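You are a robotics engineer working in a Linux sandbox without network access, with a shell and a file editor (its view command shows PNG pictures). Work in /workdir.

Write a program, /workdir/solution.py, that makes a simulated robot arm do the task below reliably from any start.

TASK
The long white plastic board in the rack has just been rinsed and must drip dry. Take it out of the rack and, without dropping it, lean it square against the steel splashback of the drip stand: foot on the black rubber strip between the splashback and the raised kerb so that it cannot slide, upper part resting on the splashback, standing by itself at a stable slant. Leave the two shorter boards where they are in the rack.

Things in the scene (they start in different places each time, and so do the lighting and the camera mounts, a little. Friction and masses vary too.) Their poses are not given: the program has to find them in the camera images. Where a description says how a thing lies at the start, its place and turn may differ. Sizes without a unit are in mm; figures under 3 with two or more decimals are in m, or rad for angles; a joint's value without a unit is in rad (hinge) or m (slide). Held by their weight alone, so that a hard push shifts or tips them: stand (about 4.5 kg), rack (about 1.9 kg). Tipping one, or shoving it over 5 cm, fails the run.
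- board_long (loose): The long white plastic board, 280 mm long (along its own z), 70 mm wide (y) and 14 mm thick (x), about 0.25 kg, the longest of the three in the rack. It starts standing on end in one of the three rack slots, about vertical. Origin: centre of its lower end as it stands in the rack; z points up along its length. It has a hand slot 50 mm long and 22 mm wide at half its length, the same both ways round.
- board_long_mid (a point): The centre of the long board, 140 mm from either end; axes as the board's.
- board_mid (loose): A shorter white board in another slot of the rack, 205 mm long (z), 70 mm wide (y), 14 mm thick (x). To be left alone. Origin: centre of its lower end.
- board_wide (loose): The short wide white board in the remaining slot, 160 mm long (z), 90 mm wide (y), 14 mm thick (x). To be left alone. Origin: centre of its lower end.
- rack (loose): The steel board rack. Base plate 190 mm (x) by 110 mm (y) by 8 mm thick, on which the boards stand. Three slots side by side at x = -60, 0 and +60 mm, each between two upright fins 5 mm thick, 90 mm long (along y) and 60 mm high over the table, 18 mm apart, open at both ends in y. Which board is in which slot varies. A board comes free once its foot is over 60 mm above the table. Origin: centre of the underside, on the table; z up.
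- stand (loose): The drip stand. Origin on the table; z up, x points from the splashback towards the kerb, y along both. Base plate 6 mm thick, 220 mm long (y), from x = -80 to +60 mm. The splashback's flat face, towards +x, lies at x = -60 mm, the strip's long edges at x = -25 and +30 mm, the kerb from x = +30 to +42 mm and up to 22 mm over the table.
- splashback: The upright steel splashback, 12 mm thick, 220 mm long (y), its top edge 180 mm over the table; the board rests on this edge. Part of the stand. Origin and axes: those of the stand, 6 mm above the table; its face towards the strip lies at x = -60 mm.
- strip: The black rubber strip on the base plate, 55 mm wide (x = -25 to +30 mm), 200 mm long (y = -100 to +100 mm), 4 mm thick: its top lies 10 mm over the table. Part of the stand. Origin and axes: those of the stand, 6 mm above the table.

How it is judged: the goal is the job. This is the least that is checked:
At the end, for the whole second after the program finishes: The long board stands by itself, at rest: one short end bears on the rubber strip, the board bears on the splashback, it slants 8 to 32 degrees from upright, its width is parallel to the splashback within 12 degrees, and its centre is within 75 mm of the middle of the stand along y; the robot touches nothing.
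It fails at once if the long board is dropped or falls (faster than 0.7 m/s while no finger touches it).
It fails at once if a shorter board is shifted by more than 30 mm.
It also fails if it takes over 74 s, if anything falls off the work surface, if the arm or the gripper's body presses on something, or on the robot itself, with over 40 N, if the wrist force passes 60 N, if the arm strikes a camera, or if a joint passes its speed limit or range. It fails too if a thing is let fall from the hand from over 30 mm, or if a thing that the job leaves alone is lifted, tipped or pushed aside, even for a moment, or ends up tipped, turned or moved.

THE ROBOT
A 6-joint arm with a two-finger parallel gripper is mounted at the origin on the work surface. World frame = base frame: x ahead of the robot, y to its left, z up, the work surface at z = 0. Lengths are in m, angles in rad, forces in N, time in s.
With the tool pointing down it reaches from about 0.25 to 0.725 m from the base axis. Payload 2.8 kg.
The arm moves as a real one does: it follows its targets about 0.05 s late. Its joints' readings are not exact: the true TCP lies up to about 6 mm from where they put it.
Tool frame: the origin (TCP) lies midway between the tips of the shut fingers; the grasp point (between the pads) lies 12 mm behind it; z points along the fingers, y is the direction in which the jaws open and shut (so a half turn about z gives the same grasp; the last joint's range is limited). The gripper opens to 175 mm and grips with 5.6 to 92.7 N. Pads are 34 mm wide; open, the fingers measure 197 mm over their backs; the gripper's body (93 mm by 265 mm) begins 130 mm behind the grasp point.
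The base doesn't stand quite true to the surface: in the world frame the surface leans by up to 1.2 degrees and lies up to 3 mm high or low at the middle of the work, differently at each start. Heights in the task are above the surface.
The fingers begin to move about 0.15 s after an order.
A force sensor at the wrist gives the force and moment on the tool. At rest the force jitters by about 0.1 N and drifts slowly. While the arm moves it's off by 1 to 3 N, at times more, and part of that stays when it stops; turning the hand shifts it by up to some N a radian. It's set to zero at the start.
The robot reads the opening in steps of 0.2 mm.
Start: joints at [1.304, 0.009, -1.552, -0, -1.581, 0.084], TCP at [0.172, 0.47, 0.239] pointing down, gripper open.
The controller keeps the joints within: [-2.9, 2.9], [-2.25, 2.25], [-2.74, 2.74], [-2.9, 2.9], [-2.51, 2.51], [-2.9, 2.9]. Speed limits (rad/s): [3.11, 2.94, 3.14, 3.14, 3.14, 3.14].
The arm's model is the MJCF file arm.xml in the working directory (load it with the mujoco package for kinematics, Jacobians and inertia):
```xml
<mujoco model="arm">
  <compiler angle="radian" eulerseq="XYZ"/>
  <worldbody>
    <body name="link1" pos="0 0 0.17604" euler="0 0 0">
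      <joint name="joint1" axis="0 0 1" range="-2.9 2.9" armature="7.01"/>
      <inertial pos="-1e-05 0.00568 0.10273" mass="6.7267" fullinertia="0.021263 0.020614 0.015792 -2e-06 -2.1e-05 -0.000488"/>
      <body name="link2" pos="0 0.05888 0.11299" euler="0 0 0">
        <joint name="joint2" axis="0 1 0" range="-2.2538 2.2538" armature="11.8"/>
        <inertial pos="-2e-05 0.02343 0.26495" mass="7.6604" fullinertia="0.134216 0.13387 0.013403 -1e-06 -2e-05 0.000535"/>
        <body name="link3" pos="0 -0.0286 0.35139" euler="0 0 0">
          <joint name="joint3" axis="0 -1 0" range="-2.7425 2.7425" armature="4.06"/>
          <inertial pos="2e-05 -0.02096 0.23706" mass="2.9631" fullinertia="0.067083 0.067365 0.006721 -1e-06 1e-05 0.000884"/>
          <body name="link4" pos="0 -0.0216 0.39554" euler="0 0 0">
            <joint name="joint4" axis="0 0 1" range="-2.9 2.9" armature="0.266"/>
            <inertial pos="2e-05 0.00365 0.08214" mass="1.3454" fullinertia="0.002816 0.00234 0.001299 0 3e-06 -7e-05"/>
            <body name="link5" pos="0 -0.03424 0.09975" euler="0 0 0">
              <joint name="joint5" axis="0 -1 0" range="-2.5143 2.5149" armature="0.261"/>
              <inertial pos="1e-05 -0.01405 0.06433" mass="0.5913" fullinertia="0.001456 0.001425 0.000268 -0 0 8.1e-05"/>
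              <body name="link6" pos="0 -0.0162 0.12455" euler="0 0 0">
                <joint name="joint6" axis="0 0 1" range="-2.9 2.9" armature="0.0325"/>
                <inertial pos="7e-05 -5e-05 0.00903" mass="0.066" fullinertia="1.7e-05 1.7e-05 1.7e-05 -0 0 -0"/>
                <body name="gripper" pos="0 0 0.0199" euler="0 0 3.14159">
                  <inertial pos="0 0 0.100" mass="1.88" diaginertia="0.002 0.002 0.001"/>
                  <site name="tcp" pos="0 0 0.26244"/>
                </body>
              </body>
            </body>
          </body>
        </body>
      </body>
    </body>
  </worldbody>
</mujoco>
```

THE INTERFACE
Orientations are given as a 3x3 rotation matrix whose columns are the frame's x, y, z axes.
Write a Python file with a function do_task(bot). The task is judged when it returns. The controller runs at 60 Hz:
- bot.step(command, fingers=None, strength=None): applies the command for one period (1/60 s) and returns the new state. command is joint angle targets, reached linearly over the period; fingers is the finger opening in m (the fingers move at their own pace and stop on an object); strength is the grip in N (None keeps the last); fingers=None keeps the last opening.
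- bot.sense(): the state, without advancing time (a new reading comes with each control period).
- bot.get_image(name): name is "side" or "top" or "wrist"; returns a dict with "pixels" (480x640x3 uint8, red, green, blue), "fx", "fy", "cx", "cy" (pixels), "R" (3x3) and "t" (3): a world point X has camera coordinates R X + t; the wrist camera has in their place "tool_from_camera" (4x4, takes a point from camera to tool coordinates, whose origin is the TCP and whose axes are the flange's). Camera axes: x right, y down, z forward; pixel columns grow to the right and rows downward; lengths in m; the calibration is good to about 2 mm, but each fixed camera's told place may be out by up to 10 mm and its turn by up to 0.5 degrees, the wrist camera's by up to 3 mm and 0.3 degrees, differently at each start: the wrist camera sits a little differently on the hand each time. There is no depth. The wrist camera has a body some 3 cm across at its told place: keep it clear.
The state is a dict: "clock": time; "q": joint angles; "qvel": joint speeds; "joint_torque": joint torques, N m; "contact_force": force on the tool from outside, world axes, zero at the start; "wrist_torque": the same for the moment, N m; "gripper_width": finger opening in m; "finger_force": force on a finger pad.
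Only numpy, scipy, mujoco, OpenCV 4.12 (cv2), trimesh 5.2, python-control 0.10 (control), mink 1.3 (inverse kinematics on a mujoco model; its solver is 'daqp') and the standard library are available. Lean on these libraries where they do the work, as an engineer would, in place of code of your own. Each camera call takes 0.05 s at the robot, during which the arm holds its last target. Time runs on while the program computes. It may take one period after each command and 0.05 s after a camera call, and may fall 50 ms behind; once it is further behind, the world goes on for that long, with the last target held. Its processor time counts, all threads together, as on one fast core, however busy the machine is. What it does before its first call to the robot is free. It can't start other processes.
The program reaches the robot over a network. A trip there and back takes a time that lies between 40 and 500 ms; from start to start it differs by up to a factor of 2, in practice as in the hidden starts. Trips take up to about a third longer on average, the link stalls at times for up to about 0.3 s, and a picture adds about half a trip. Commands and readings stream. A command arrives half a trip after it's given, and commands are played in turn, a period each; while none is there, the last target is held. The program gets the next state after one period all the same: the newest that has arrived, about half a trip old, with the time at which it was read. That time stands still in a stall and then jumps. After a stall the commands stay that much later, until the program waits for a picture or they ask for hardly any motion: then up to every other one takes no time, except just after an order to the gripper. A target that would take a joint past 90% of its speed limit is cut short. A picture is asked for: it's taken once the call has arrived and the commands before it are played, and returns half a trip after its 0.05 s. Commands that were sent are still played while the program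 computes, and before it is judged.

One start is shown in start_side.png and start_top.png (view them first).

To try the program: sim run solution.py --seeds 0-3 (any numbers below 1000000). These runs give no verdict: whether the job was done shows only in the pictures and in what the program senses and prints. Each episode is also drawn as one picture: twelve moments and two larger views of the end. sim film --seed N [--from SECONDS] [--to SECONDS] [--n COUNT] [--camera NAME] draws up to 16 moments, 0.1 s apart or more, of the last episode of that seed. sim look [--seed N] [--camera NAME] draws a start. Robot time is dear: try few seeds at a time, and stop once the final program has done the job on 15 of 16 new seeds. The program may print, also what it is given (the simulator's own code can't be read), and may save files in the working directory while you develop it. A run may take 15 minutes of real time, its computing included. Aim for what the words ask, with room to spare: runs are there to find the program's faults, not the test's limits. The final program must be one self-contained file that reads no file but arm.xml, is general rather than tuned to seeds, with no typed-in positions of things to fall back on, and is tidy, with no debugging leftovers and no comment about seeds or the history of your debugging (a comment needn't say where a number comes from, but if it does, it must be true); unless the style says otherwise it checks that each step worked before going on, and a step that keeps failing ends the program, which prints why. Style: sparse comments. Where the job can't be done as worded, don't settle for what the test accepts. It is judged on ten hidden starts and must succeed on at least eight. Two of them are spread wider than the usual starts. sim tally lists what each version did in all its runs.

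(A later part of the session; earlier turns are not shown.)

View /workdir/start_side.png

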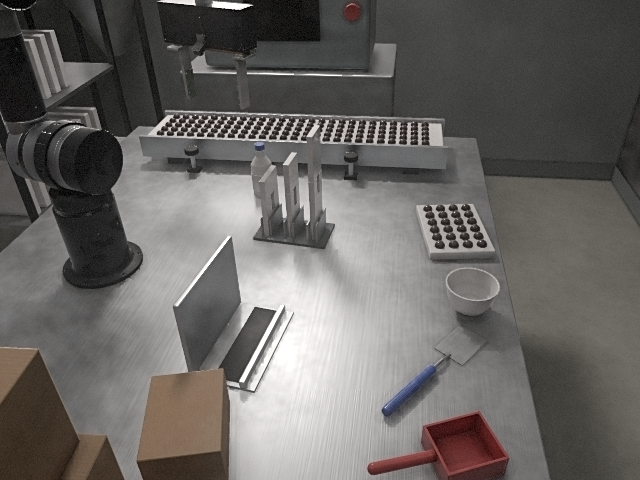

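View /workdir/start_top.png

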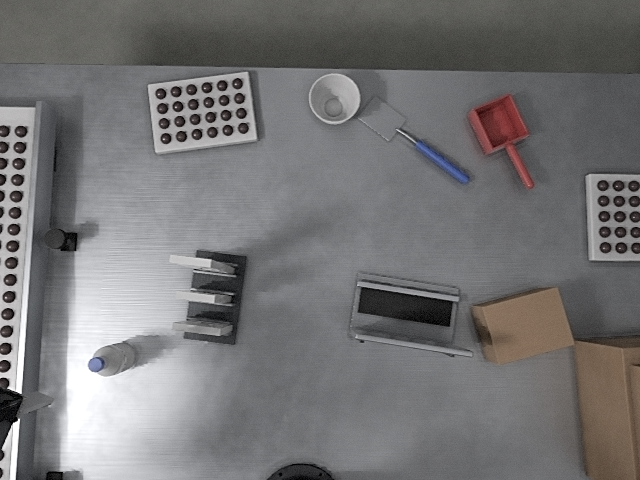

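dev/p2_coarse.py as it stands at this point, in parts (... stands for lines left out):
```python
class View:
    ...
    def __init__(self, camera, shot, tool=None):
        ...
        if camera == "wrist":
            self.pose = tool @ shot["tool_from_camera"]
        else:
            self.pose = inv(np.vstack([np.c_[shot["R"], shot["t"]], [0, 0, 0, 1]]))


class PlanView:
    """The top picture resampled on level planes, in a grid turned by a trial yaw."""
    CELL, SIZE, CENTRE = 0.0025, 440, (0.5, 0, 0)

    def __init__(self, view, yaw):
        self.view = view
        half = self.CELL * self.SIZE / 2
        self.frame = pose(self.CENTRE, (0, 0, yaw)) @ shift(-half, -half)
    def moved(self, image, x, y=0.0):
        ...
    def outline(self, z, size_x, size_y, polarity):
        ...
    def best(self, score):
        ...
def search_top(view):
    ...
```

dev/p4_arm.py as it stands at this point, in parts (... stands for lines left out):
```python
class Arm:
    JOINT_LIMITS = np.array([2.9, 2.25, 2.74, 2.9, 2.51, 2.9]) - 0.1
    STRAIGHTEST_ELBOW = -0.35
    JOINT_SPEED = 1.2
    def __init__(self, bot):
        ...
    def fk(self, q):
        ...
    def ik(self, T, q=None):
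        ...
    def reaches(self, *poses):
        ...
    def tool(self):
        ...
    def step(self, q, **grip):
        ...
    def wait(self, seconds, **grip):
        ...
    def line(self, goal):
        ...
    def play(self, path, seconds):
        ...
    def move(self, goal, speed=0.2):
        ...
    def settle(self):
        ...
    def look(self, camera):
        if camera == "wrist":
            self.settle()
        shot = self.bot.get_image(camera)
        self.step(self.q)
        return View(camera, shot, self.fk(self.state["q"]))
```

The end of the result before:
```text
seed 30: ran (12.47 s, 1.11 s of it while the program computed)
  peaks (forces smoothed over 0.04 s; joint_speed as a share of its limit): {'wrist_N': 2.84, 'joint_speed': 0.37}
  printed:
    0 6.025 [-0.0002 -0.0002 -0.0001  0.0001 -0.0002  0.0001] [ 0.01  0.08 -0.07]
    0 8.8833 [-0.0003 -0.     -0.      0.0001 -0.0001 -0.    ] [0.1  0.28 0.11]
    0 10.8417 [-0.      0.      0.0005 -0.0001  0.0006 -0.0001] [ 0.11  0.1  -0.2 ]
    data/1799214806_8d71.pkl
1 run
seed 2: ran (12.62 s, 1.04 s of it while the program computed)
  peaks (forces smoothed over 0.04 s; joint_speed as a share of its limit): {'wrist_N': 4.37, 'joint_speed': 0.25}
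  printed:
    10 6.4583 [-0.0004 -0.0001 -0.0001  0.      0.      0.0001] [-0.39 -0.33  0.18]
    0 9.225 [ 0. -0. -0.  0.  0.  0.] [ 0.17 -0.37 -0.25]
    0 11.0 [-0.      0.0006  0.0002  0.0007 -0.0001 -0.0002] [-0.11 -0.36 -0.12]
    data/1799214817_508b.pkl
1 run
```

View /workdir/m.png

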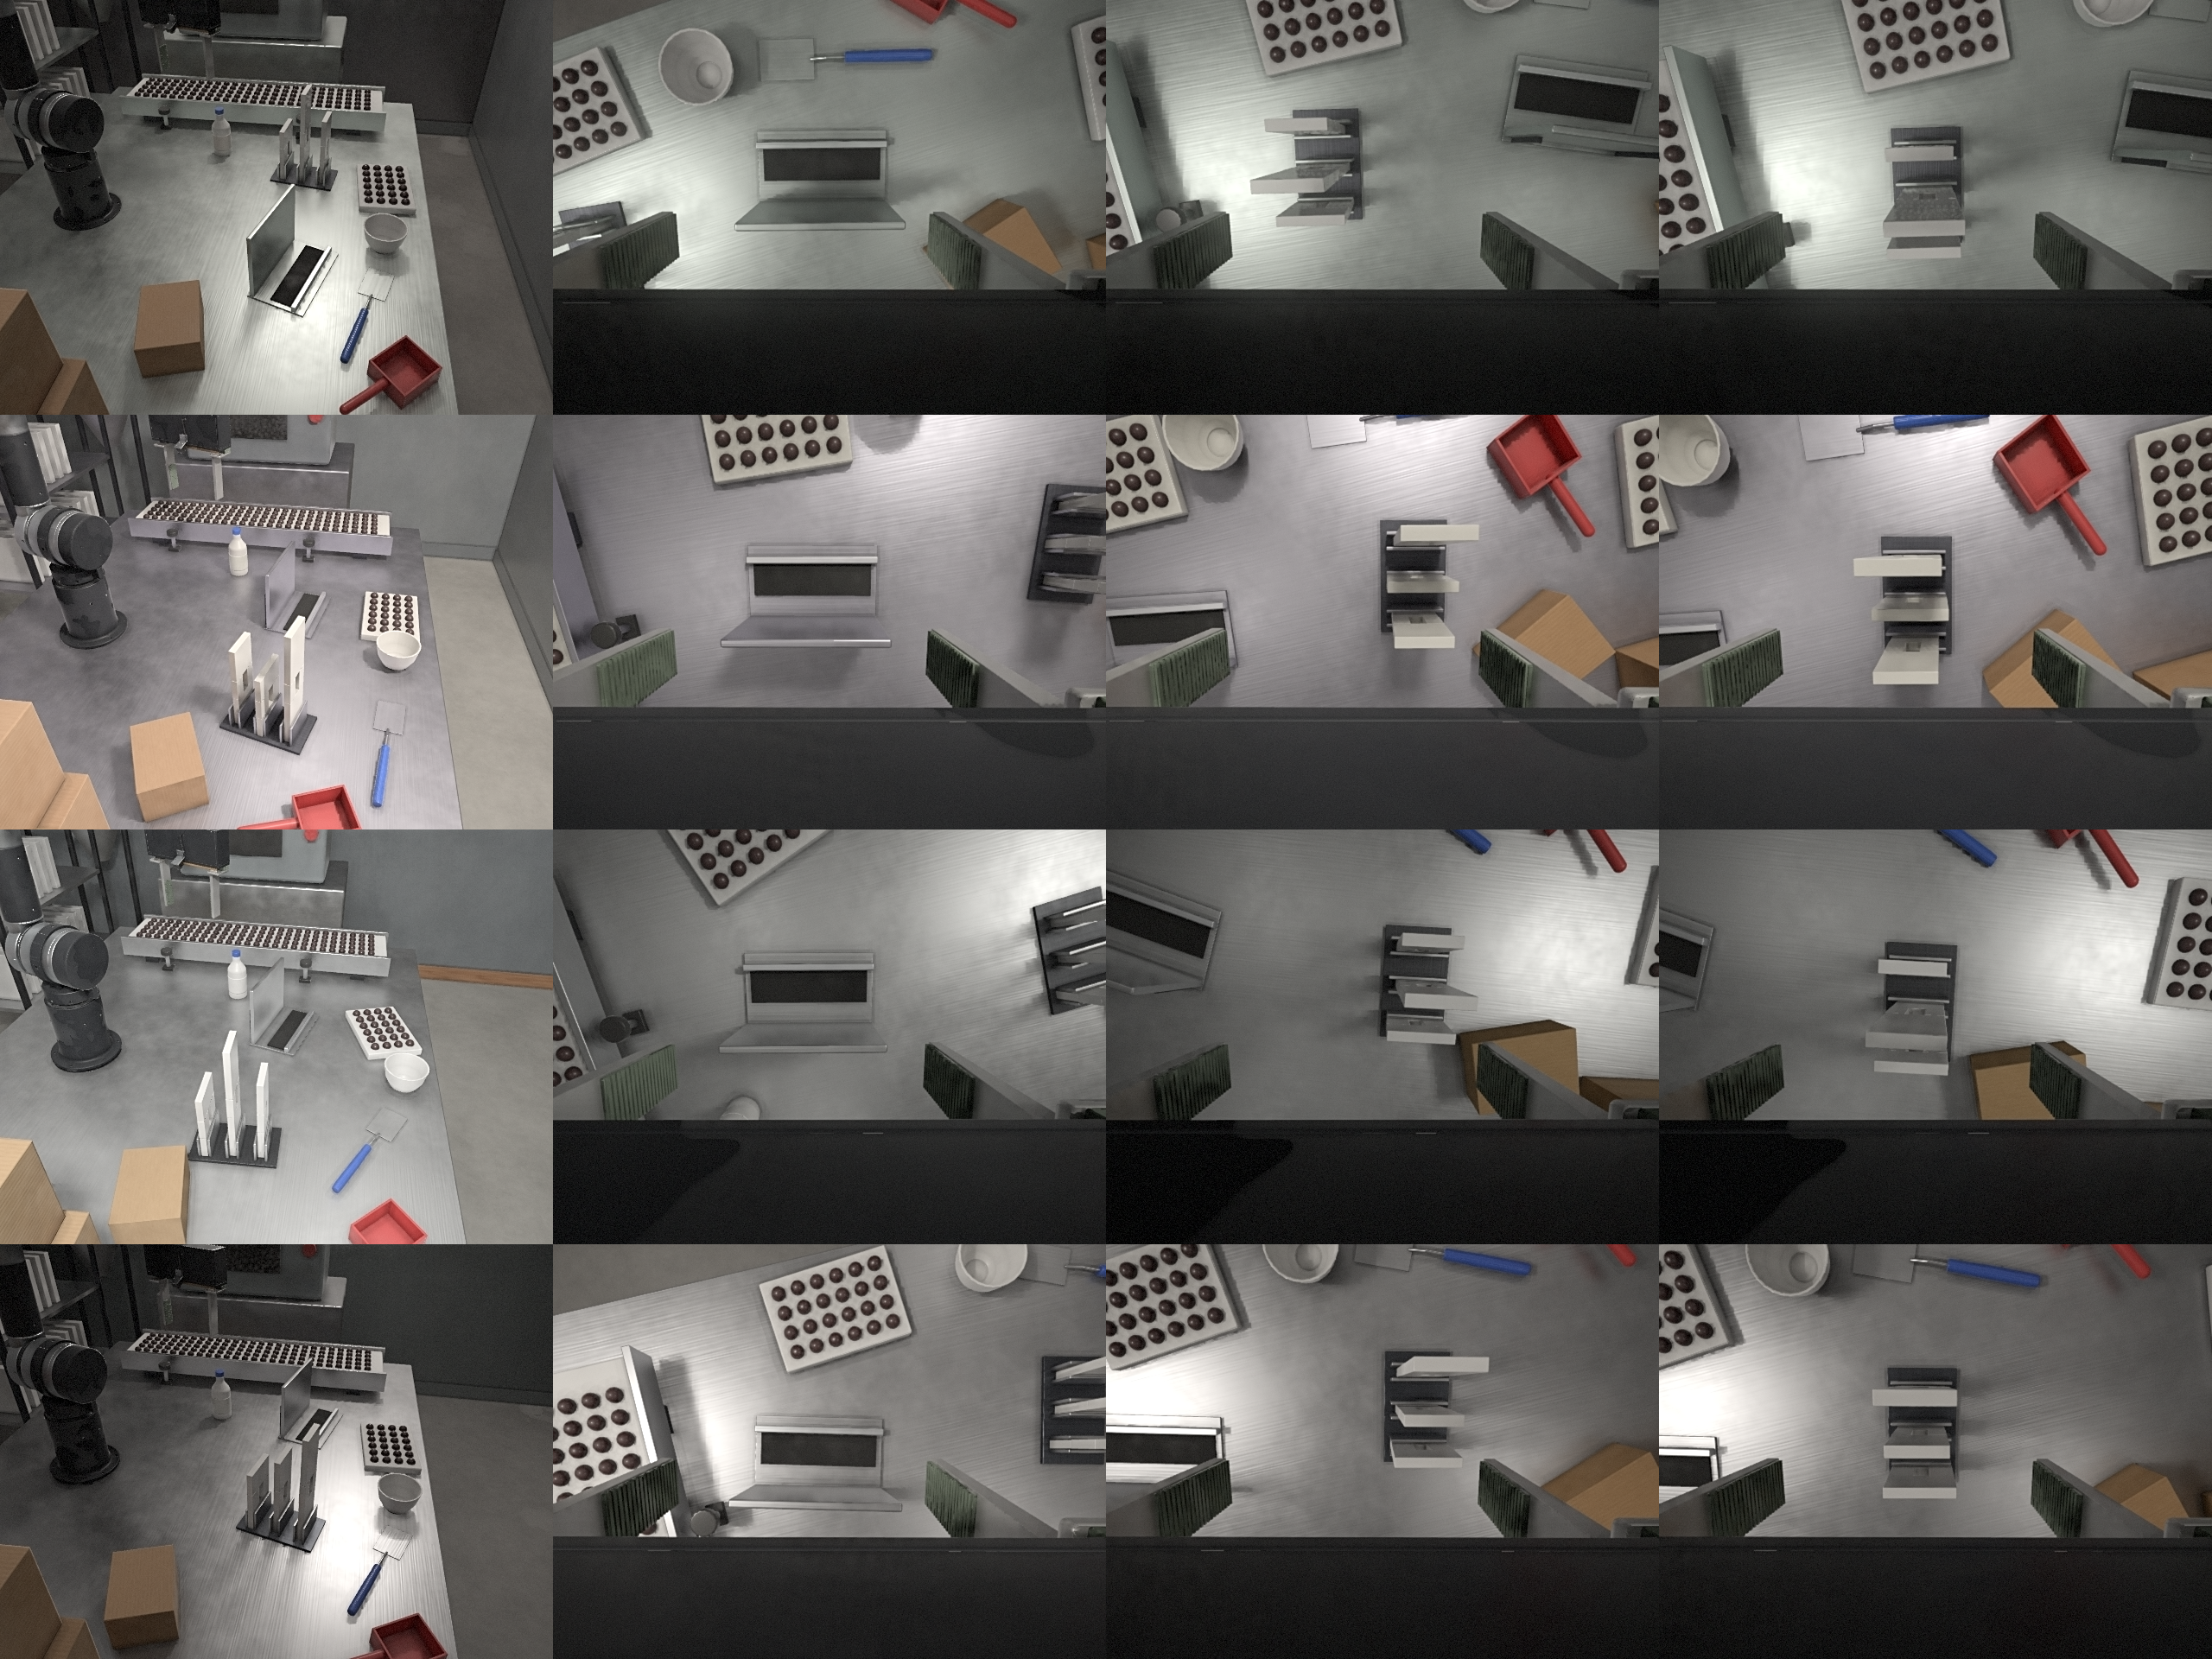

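```bash
cd /workdir
cat > dev/p2_coarse.py <<'E'

# ---------------------------------------------------------------- shapes

def box(x, y, z):
    """Lower and upper corner; a single number is a size centred on zero."""
    return np.array([(-r / 2, r / 2) if np.isscalar(r) else r for r in (x, y, z)]).T


class Shape:
    """Solid boxes, and points with directions along their edges and along those of holes."""

    def __init__(self, solids, holes=()):
        self.solids = np.array(solids)
        points, directions = [], []
        for (lo, hi), axis in product([*solids, *holes], range(3)):
            n = int((hi - lo)[axis] / 0.0065)
            spans = [(lo[k], hi[k]) for k in range(3)]
            spans[axis] = np.linspace(lo[axis], hi[axis], 2 * n + 1)[1::2]
            points += product(*spans)
            directions += [np.eye(3)[axis]] * 4 * n
        self.points, self.directions = np.array(points), np.array(directions)

    def hides(self, eye, points):
        per_step = (1 / (points - eye + 1e-12)).T[:, None]
        lo = (self.solids[:, 0] + 0.2 * MM - eye).T[..., None] * per_step
        hi = (self.solids[:, 1] - 0.2 * MM - eye).T[..., None] * per_step
        enter, leave = np.minimum(lo, hi).max(0), np.maximum(lo, hi).min(0)
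        return ((enter < leave) & (enter < 1) & (leave > 0)).any(0)


BOARD_SHAPES = {name: Shape([box(THICKNESS, width, (0, length))],
                            [box(THICKNESS, 0.022, (0.115, 0.165))] if name == "long" else [])
                for name, (width, length) in BOARDS.items()}
RACK_SHAPE = Shape([box(0.190, 0.110, (0, RACK_FLOOR))]
                   + [box((x + d, x + d + 0.005), 0.090, (RACK_FLOOR, 0.060))
                      for x in SLOTS for d in (-0.014, 0.009)])
STAND_SHAPE = Shape([box((-0.080, 0.060), 0.220, (0, 0.006)),
                     box((SPLASH_X - 0.012, SPLASH_X), 0.220, (0.006, SPLASH_TOP)),
                     box(STRIP_X, 0.200, (0.006, STRIP_TOP)),
                     box((0.030, 0.042), 0.220, (0.006, 0.022))])


def hand_shape(opening):
    """The parts of the gripper that block a camera's view, in the tool frame."""
    inner, outer = opening / 2 - 0.003, opening / 2 + 0.025
    return Shape([box((-0.047, 0.026), 0.265, (-0.220, -0.142)),
                  box(0.042, (inner, outer), (-0.142, 0.003)),
                  box(0.042, (-outer, -inner), (-0.142, 0.003))])


# ---------------------------------------------------------------- vision

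class View:
    """One picture in log brightness, with the told poses of the camera and the tool."""

    def __init__(self, camera, shot, tool, opening):
        self.camera, self.tool, self.hand = camera, tool, hand_shape(opening)
        self.K = np.array([[shot["fx"], 0, shot["cx"]], [0, shot["fy"], shot["cy"]], [0, 0, 1]])
        if camera == "wrist":
            self.pose = tool @ shot["tool_from_camera"]
        else:
            self.pose = inv(np.vstack([np.c_[shot["R"], shot["t"]], [0, 0, 0, 1]]))
        grey = cv2.cvtColor(np.asarray(shot["pixels"], np.float32), cv2.COLOR_RGB2GRAY)
        self.image = np.log(cv2.GaussianBlur(grey, (0, 0), 0.7) + 40)
        self.gradient = np.dstack([cv2.Sobel(self.image, -1, 1 - k, k, scale=1 / 8) for k in (0, 1)])

    def edge_strength(self, pixels, normals, offsets):
        """How strong an edge of the given direction is at each offset along each normal."""
        spots = (pixels[:, None] + offsets[:, None] * normals[:, None]).astype(np.float32)
        gx, gy = cv2.split(cv2.remap(self.gradient, spots, None, cv2.INTER_CUBIC))
        nx, ny = normals.T[..., None].astype(np.float32)
        return np.maximum(np.abs(gx * nx + gy * ny) - np.abs(gy * nx - gx * ny), 0)


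def support(strength):
    return strength / (strength + 0.02)


class PlanView:
    """The top picture resampled on level planes, in a grid turned by a trial yaw."""
    CELL, SIZE, CENTRE = 0.0025, 440, (0.5, 0, 0)

    def __init__(self, view, yaw):
        self.view = view
        half = self.CELL * self.SIZE / 2
        self.frame = pose(self.CENTRE, (0, 0, yaw)) @ shift(-half, -half)

    def moved(self, image, x, y=0.0):
        M = np.array([[1, 0, -round(x / self.CELL)], [0, 1, -round(y / self.CELL)]], float)
        return cv2.warpAffine(image, M, image.shape, flags=cv2.INTER_NEAREST)

    def outline(self, z, size_x, size_y):
        """Edge support for a rectangle centred on each cell: positive if bright, negative if dark."""
        P = self.view.K @ (inv(self.view.pose) @ self.frame @ shift(z=z))[:3]
        H = P[:, [0, 1, 3]] * (self.CELL, self.CELL, 1)
        plane = cv2.warpPerspective(self.view.image, H, (self.SIZE,) * 2, borderMode=cv2.BORDER_REPLICATE,
                                    flags=cv2.INTER_LINEAR | cv2.WARP_INVERSE_MAP)
        total = 0
        for ax, ay, length in ((1, 0, size_y), (0, 1, size_x)):
            slope = cv2.Sobel(plane, -1, ax, ay, scale=1 / 8)
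            n = int(length / self.CELL) | 1
            edge = cv2.blur(slope / (np.abs(slope) + 0.06), (1, n) if ax else (n, 1))
            for side in (-1, 1):
                total = total - side * self.moved(edge, side * ax * size_x / 2, side * ay * size_y / 2)
        return total / 4

    def peaks(self, score):
        for _ in range(3):
            _, value, _, cell = cv2.minMaxLoc(score)
            cv2.circle(score, cell, 16, -1, cv2.FILLED)
            yield value, self.frame @ shift(*np.multiply(cell, self.CELL))


def best_places(candidates, count):
    places = []
    for _, T in sorted(candidates, key=lambda c: -c[0]):
        if len(places) < count and all(np.linalg.norm((T - P)[:3, 3]) > 0.04 for P in places):
            places.append(T)
    return places


def search_top(view):
    """Likely poses of the rack and of the strip's centre, each up to a half turn."""
    racks, strips = [], []
    for yaw in np.arange(-90, 90, 4) * DEG:
        plan = PlanView(view, yaw)
        strips += plan.peaks(-plan.outline(STRIP_TOP, 0.055, 0.200))
        tops = {}
        for name, (width, length) in BOARDS.items():
            top = cv2.dilate(plan.outline(RACK_FLOOR + length, THICKNESS, width), np.ones((7, 3)))
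            tops.update({(name, x): plan.moved(top, x) for x in SLOTS})
        boards = np.max([sum(tops[key] for key in zip(order, SLOTS)) for order in permutations(BOARDS)], 0)
        racks += plan.peaks(boards - 3 * plan.outline(RACK_FLOOR, 0.190, 0.110))
    return best_places(racks, 6), best_places(strips, 3)

E
cat > dev/p3_scene.py <<'E'

@dataclass(eq=False)
class Node:
    """A pose to estimate: a guess in its parent's frame, its spread (mm, degrees) and a correction."""
    guess: np.ndarray
    spread: tuple
    shape: Shape = None
    parent: "Node" = None
    delta: np.ndarray = field(default_factory=lambda: np.zeros(6))

    @property
    def pose(self):
        local = self.guess @ pose(self.delta[:3], self.delta[3:])
        return self.parent.pose @ local if self.parent else local


class Scene:
    """Fits the edges of a fixture and its boards, and the cameras' errors, to several views."""

    def __init__(self, shape, guess):
        self.base = Node(guess, (30, 30, 4, 0.8, 0.8, 10), shape)
        self.cameras = {name: Node(np.eye(4), (mm,) * 3 + (deg,) * 3)
                        for name, mm, deg in (("top", 7, 0.4), ("side", 7, 0.4), ("wrist", 1.5, 0.2))}
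        self.nodes = [self.base, *self.cameras.values()]
        self.boards = {}
        self.sightings = []

    def put_board(self, name, guess, spread, parent=None):
        """Earlier views keep the board as it was when they were taken."""
        self.boards[name] = Node(guess, spread, BOARD_SHAPES[name], parent)
        self.nodes.append(self.boards[name])

    def columns(self, node):
        return 6 * self.nodes.index(node) + np.arange(6)

    def edges(self, view, bodies, only=None):
        """Pixels and normals of the visible edge points, and how the corrections move them."""
        camera = self.cameras[view.camera]
        eye = view.pose @ camera.pose
        poses = {body: body.pose for body in bodies}
        shown = [only] if only else bodies
        X = np.vstack([apply(poses[b], b.shape.points) for b in shown])
        D = np.vstack([b.shape.directions @ poses[b][:3, :3].T for b in shown]) @ eye[:3, :3]
        owner = np.repeat(np.arange(len(shown)), [len(b.shape.points) for b in shown])
        C = apply(inv(eye), X)
        pixels = (C @ view.K.T)[:, :2] / C[:, 2:]
        keep = (C[:, 2] > 0.05) & np.all((pixels > 3) & (pixels + 4 < view.image.shape[::-1]), axis=1)
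        for T, shape in [(poses[b], b.shape) for b in bodies] + [(view.tool, view.hand)]:
            keep[keep] = ~shape.hides(apply(inv(T), eye[:3, 3]), apply(inv(T), X[keep]))
        across = np.cross(C, D)
        keep &= np.linalg.norm(across, axis=1) > 0.1 * C[:, 2]
        X, C, across, owner = X[keep], C[keep], across[keep], owner[keep]
        if len(X) < 10:
            raise Failure(f"a thing to be measured is out of the {view.camera} camera's view")
        across /= np.linalg.norm(across[:, :2], axis=1, keepdims=True)
        gain = (across * view.K[0, 0] / C[:, 2:]) @ eye[:3, :3].T

        def rates(T, rows):
            return np.c_[gain[rows] @ T[:3, :3], np.cross(X[rows] - T[:3, 3], gain[rows]) @ T[:3, :3]]

        J = np.zeros((len(X), 6 * len(self.nodes)))
        J[:, self.columns(camera)] = -rates(eye, slice(None))
        for k, body in enumerate(shown):
            for node in filter(None, (body, body.parent)):
                J[np.ix_(owner == k, self.columns(node))] = rates(poses[node], owner == k)
        return pixels[keep], across[:, :2], J

    def snap(self, node, trials):
        """Grid search over some of a node's coordinates, in the newest view."""
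        view, bodies = self.sightings[-1]
        pixels, normals, J = self.edges(view, bodies, node if node in bodies[1:] else None)
        grid = np.array(list(product(*trials.values())))
        offsets = np.rint(J[:, self.columns(node)[list(trials)]] @ grid.T).astype(int)
        reach = np.abs(offsets).max() + 2
        found = gaussian_filter1d(support(view.edge_strength(pixels, normals, np.arange(-reach, reach + 1))), 0.8)
        node.delta[list(trials)] += grid[np.take_along_axis(found, offsets + reach, 1).sum(0).argmax()]

    def add(self, view):
        """The first view from a camera is lined up with the model by search."""
        known = any(seen.camera == view.camera for seen, _ in self.sightings)
        self.sightings.append((view, [self.base, *self.boards.values()]))
        if known:
            return
        if view.camera == "top":
            steps = np.arange(-6, 7, 2) * MM
            self.snap(self.base, {0: steps, 1: steps, 5: np.arange(-3, 4, 1.5) * DEG})
        else:
            steps = np.arange(-36, 37, 2) * MM
            self.snap(self.cameras[view.camera], {0: steps, 1: steps})

    def fit(self, windows=(4, 3, 2, 1.5, 1.5)):
        """Robust Gauss-Newton; each round matches edges anew within a window, in pixels."""
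        stiffness = np.concatenate([np.multiply(n.spread, [MM] * 3 + [DEG] * 3) for n in self.nodes]) ** -2.0
        for window in windows:
            offsets = np.arange(-2 * window, 2 * window + 0.1, 0.25)
            parts = []
            for view, bodies in self.sightings:
                pixels, normals, J = self.edges(view, bodies)
                s = view.edge_strength(pixels, normals, offsets)
                peak = (s[:, 1:-1] >= s[:, :-2]) & (s[:, 1:-1] > s[:, 2:])
                merit = peak * support(s[:, 1:-1]) ** 2 * np.exp(-0.5 * (offsets[1:-1] / window) ** 2)
                parts.append((J, offsets[1:-1][merit.argmax(1)], merit.max(1)))
            J, error, merit = map(np.concatenate, zip(*parts))
            delta = np.concatenate([n.delta for n in self.nodes])
            step = np.zeros_like(delta)
            for _ in range(3):
                JW = J.T * (0.5 * merit / (1 + (2 * (error - J @ step) / window) ** 2))
                step = np.linalg.solve(JW @ J + np.diag(stiffness), JW @ error - stiffness * delta)
            for node, change in zip(self.nodes, step.reshape(-1, 6)):
                node.delta += change

    def match(self, only=None):
        """Mean edge support, 0 to 1, under the model's edges or under one body's."""
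        found = [support(view.edge_strength(*self.edges(view, bodies, only)[:2], np.array([-0.5, 0.5])).max(1))
                 for view, bodies in self.sightings if only is None or only in bodies]
        return np.concatenate(found).mean()


def rough_scene(shape, guess, views, order=()):
    scene = Scene(shape, guess)
    for name, x in zip(order, SLOTS):
        scene.put_board(name, shift(x, 0, RACK_FLOOR), (1.2, 6, 0.2, 0.1, 0.7, 1.2), scene.base)
    for view in views:
        scene.add(view)
        scene.fit((3,))
    scene.fit((2,))
    return scene


def sort_boards(guess, views):
    """The rack with the boards in each order, the best match first."""
    scenes = [rough_scene(RACK_SHAPE, guess, views, order) for order in permutations(BOARDS)]
    return sorted(scenes, key=Scene.match, reverse=True)

E
sed -i 's/return View(camera, shot, self.fk(self.state\["q"\]))/return View(camera, shot, self.fk(self.state["q"]), self.state["gripper_width"])/' dev/p4_arm.py
cat > dev/util.py <<'E'
import pickle,glob,time,sys
np.set_printoptions(precision=2,suppress=True,linewidth=200)
U=np.array([MM]*3+[DEG]*3)
class FB:
    def sense(s): return dict(q=np.array([1.304, 0.009, -1.552, -0, -1.581, 0.084]))
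ARM=Arm(FB())
def load(f):
    shots,log=pickle.load(open(f,'rb')); V=[]
    for n,d,st in shots:
        v=View(n,d,ARM.fk(st['q']),st['gripper_width']); v.px=d['pixels'][...,::-1]; V.append(v)
    return V,log
def draw(sc,k,size=560):
    v,b=sc.sightings[k]; p,n,J=sc.edges(v,b)
    c=(p.min(0)+p.max(0))/2; s=size/((p.max(0)-p.min(0)).max()+24)
    im=cv2.warpAffine(v.px,np.array([[s,0,size/2-s*c[0]],[0,s,size/2-s*c[1]]]),(size,size),flags=cv2.INTER_CUBIC)
    for u in (p-c)*s+size/2: cv2.circle(im,tuple(np.int32(u*16)),16,(0,0,255),-1,cv2.LINE_AA,4)
    return im
E
cat > dev/t_fit.py <<'E'
exec(''.join(open(f'dev/{p}.py').read() for p in 'p1_head p2_coarse p3_scene p4_arm util'.split()))
A=[];B=[]
for f in sorted(glob.glob('data/*.pkl'))[:4]:
    V,_=load(f); R,S=search_top(V[0]); print(f)
    t=time.process_time();best=[]
    for T in R:
        try: L=sort_boards(T,V[:2])
        except Failure as e: print(e);continue
        print(T[:2,3],[(''.join(n[0] for n in s.boards),'%.3f'%s.match()) for s in L]);best.append(L[0])
    print('t',time.process_time()-t)
    r=max(best,key=Scene.match)
    L=sort_boards(r.base.guess,V[:2]+V[3:4]);print('W',[(''.join(n[0] for n in s.boards),'%.3f'%s.match(),'%.3f'%s.match(s.boards['long'])) for s in L])
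    r=L[0];r.fit();a=apply(r.boards['long'].pose,(0,0,.28));r.add(V[4]);r.fit();print('top moved',(apply(r.boards['long'].pose,(0,0,.28))-a)/MM)
    for n in r.nodes:print('  ',n.delta/U)
    L=[]
    for T in S:
        for a in (0,np.pi):
            try:L.append(rough_scene(STAND_SHAPE,T@turn(z=a)@shift(-.0025),V[:2]))
            except Failure as e: print(e)
    print('stand',np.array([s.match() for s in L]))
    s=max(L,key=Scene.match);s.add(V[2]);s.fit();print(s.match())
    for n in s.nodes:print('  ',n.delta/U)
    A.append(np.hstack([draw(r,k,480) for k in range(4)]));B.append(np.hstack([draw(s,k,480) for k in range(3)]))
cv2.imwrite('m.png',np.vstack(A));cv2.imwrite('m2.png',np.vstack(B))
E
OMP_NUM_THREADS=1 OPENBLAS_NUM_THREADS=1 python dev/t_fit.py
```

View /workdir/m.png

View /workdir/m2.png

```text
data/1799214779_3bab.pkl
[0.82 0.2 ] [('wlm', '0.444'), ('wml', '0.439'), ('lwm', '0.426'), ('mlw', '0.426'), ('lmw', '0.407'), ('mwl', '0.406')]
[0.6  0.27] [('wlm', '0.702'), ('mlw', '0.669'), ('wml', '0.662'), ('lwm', '0.661'), ('lmw', '0.653'), ('mwl', '0.635')]
[0.84 0.23] [('wml', '0.428'), ('wlm', '0.427'), ('mlw', '0.426'), ('mwl', '0.414'), ('lwm', '0.413'), ('lmw', '0.369')]
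[0.79 0.23] [('wml', '0.373'), ('lwm', '0.369'), ('wlm', '0.345'), ('mwl', '0.334'), ('lmw', '0.308'), ('mlw', '0.298')]
[0.57 0.31] [('lwm', '0.484'), ('lmw', '0.463'), ('wlm', '0.457'), ('mwl', '0.455'), ('wml', '0.448'), ('mlw', '0.444')]
[0.78 0.16] [('lwm', '0.363'), ('mlw', '0.352'), ('lmw', '0.349'), ('wlm', '0.337'), ('wml', '0.324'), ('mwl', '0.320')]
t 1.859238123
W [('wlm', '0.709', '0.672'), ('wml', '0.664', '0.561'), ('mlw', '0.659', '0.671'), ('lwm', '0.635', '0.509'), ('lmw', '0.628', '0.508'), ('mwl', '0.615', '0.559')]
top moved [-1.85 -0.15  1.42]
   [-11.59  -7.62   3.12   0.19   0.51   1.97]
   [ 2.76  5.87  0.49 -0.15  0.13 -0.4 ]
   [-0.1  -0.3  -1.27 -0.03  0.15 -0.41]
   [-0.21 -0.34  0.39 -0.32  0.06 -0.38]
   [-0.46  3.55  0.01  0.    0.07  0.15]
   [ 0.03 -1.63 -0.    0.01 -0.01  0.12]
   [-1.14  3.19  0.   -0.    0.48  0.18]
stand [0.79 0.5  0.42 0.44 0.47 0.52]
0.7791827
   [-6.34 -6.62 -3.32 -0.28  0.02  0.84]
   [ 0.84  3.76 -4.54 -0.17  0.2  -0.13]
   [-1.13  0.08 -1.92 -0.07  0.44 -0.15]
   [-0.2  -0.15 -0.25 -0.1  -0.03 -0.04]
data/1799214790_aaa7.pkl
[ 0.56 -0.27] [('mwl', '0.738'), ('lwm', '0.669'), ('wml', '0.645'), ('mlw', '0.625'), ('wlm', '0.616'), ('lmw', '0.592')]
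[0.8  0.18] [('lmw', '0.400'), ('mlw', '0.395'), ('mwl', '0.385'), ('lwm', '0.385'), ('wlm', '0.376'), ('wml', '0.370')]
[0.8  0.12] [('lmw', '0.391'), ('wml', '0.381'), ('lwm', '0.374'), ('wlm', '0.370'), ('mlw', '0.351'), ('mwl', '0.342')]
[0.77 0.15] [('lmw', '0.306'), ('mwl', '0.305'), ('wml', '0.299'), ('lwm', '0.292'), ('wlm', '0.291'), ('mlw', '0.283')]
[0.55 0.17] [('wlm', '0.473'), ('lwm', '0.473'), ('mwl', '0.465'), ('wml', '0.457'), ('lmw', '0.443'), ('mlw', '0.434')]
[ 0.5  -0.25] [('lmw', '0.494'), ('mlw', '0.488'), ('wml', '0.470'), ('wlm', '0.454'), ('mwl', '0.446'), ('lwm', '0.445')]
t 1.6906328410000002
W [('mwl', '0.751', '0.747'), ('lwm', '0.685', '0.524'), ('wml', '0.658', '0.746'), ('mlw', '0.625', '0.322'), ('wlm', '0.606', '0.327'), ('lmw', '0.593', '0.529')]
top moved [1.17 0.43 1.27]
   [-0.44  8.7   7.36 -0.53 -0.35  0.81]
   [-8.39  1.65 -2.94  0.18 -0.   -0.35]
   [ 3.38 -5.95 -0.01 -0.02  0.46 -0.12]
   [ 0.6  -0.37  1.35  0.04 -0.07 -0.45]
   [ 0.03  1.4   0.01 -0.   -0.36  0.01]
   [-0.33 -0.89  0.   -0.   -0.3   0.07]
   [ 0.37 -2.45  0.   -0.   -0.37 -0.14]
stand [0.7  0.4  0.44 0.39 0.44 0.53]
0.70768523
   [-7.31  9.   -0.15 -0.42 -0.5   0.21]
   [-1.84  7.82 -8.35  0.16 -0.31 -0.43]
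   [-0.74 -2.67 -6.97  0.11  0.42  0.11]
   [-0.16 -0.5   0.52 -0.17 -0.02 -0.02]
data/1799214806_8d71.pkl
[ 0.48 -0.26] [('wlm', '0.786'), ('mlw', '0.749'), ('lwm', '0.737'), ('wml', '0.737'), ('lmw', '0.723'), ('mwl', '0.714')]
[0.81 0.22] [('lwm', '0.370'), ('wlm', '0.361'), ('wml', '0.355'), ('mlw', '0.354'), ('lmw', '0.353'), ('mwl', '0.348')]
[0.5 0.2] [('lmw', '0.491'), ('wlm', '0.470'), ('wml', '0.461'), ('mwl', '0.454'), ('mlw', '0.453'), ('lwm', '0.443')]
[ 0.48 -0.22] [('wlm', '0.642'), ('mlw', '0.601'), ('wml', '0.585'), ('lmw', '0.565'), ('lwm', '0.561'), ('mwl', '0.549')]
[ 0.37 -0.46] [('mwl', '0.369'), ('lwm', '0.368'), ('wml', '0.363'), ('lmw', '0.360'), ('mlw', '0.358'), ('wlm', '0.353')]
[0.74 0.21] [('mlw', '0.280'), ('wml', '0.278'), ('lmw', '0.276'), ('lwm', '0.268'), ('wlm', '0.267'), ('mwl', '0.258')]
t 1.9585376570000008
W [('wlm', '0.793', '0.766'), ('wml', '0.733', '0.536'), ('mlw', '0.719', '0.769'), ('lwm', '0.708', '0.513'), ('lmw', '0.696', '0.510'), ('mwl', '0.689', '0.539')]
top moved [ 0.56 -0.11 -0.22]
   [10.9   3.54 -0.5  -0.5  -0.9  -2.68]
   [-5.29 -1.4  -6.34  0.43 -0.11  0.19]
   [-6.8   1.19  1.84  0.09  0.32 -0.29]
   [ 0.26 -0.24  0.07 -0.17  0.12 -0.3 ]
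   [ 0.43  0.3  -0.    0.01 -0.35  0.07]
   [ 0.03 -2.49 -0.   -0.01 -0.21 -0.2 ]
   [-0.23 -0.31  0.02 -0.01 -0.06 -0.08]
stand [0.72 0.43 0.51 0.44 0.47 0.49]
0.7243918
   [ 5.73 13.43 -6.38  0.15 -0.51  0.64]
   [-3.2  -0.62 -7.58  0.33 -0.29  0.34]
   [-0.65 -0.04  1.98  0.06  0.1  -0.03]
   [ 0.23  0.04 -0.6  -0.11  0.11 -0.09]
data/1799214817_508b.pkl
[ 0.58 -0.14] [('wml', '0.800'), ('wlm', '0.758'), ('mwl', '0.696'), ('lmw', '0.685'), ('lwm', '0.676'), ('mlw', '0.655')]
[ 0.64 -0.16] [('mlw', '0.604'), ('lmw', '0.556'), ('wml', '0.555'), ('wlm', '0.551'), ('mwl', '0.524'), ('lwm', '0.512')]
[ 0.52 -0.13] [('lwm', '0.610'), ('mwl', '0.598'), ('wlm', '0.539'), ('wml', '0.533'), ('lmw', '0.510'), ('mlw', '0.505')]
[0.59 0.3 ] [('mlw', '0.556'), ('lmw', '0.551'), ('wlm', '0.534'), ('mwl', '0.529'), ('wml', '0.519'), ('lwm', '0.508')]
[0.82 0.2 ] [('mlw', '0.432'), ('lwm', '0.426'), ('wlm', '0.421'), ('mwl', '0.417'), ('wml', '0.405'), ('lmw', '0.399')]
[0.79 0.22] [('wlm', '0.329'), ('wml', '0.320'), ('mwl', '0.315'), ('lwm', '0.308'), ('lmw', '0.296'), ('mlw', '0.286')]
t 2.035507717999998
W [('wml', '0.806', '0.778'), ('wlm', '0.750', '0.599'), ('mwl', '0.701', '0.779'), ('lmw', '0.686', '0.420'), ('lwm', '0.664', '0.425'), ('mlw', '0.657', '0.587')]
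top moved [0.87 0.26 0.18]
   [-2.68  1.88 -0.84  0.69 -0.12  0.13]
   [-0.96  8.59  7.01  0.2   0.02 -0.3 ]
   [-9.45 -2.52 -5.76 -0.1   0.1   0.18]
   [-0.33 -0.66 -0.37  0.01  0.01 -0.51]
   [-0.55 -0.32  0.    0.02 -0.02 -0.06]
   [-0.14  1.04  0.    0.01 -0.23 -0.04]
   [ 0.12 -0.34  0.    0.01 -0.27  0.24]
stand [0.8  0.48 0.52 0.46 0.53 0.53]
0.798299
   [-11.88  -1.44   1.39   0.78  -0.29  -1.41]
   [-0.4   9.92 -2.66  0.08 -0.02 -0.34]
   [-7.38 -1.19 -3.49 -0.1  -0.16  0.05]
   [-0.33 -0.77  0.38 -0.13 -0.01 -0.07]
```

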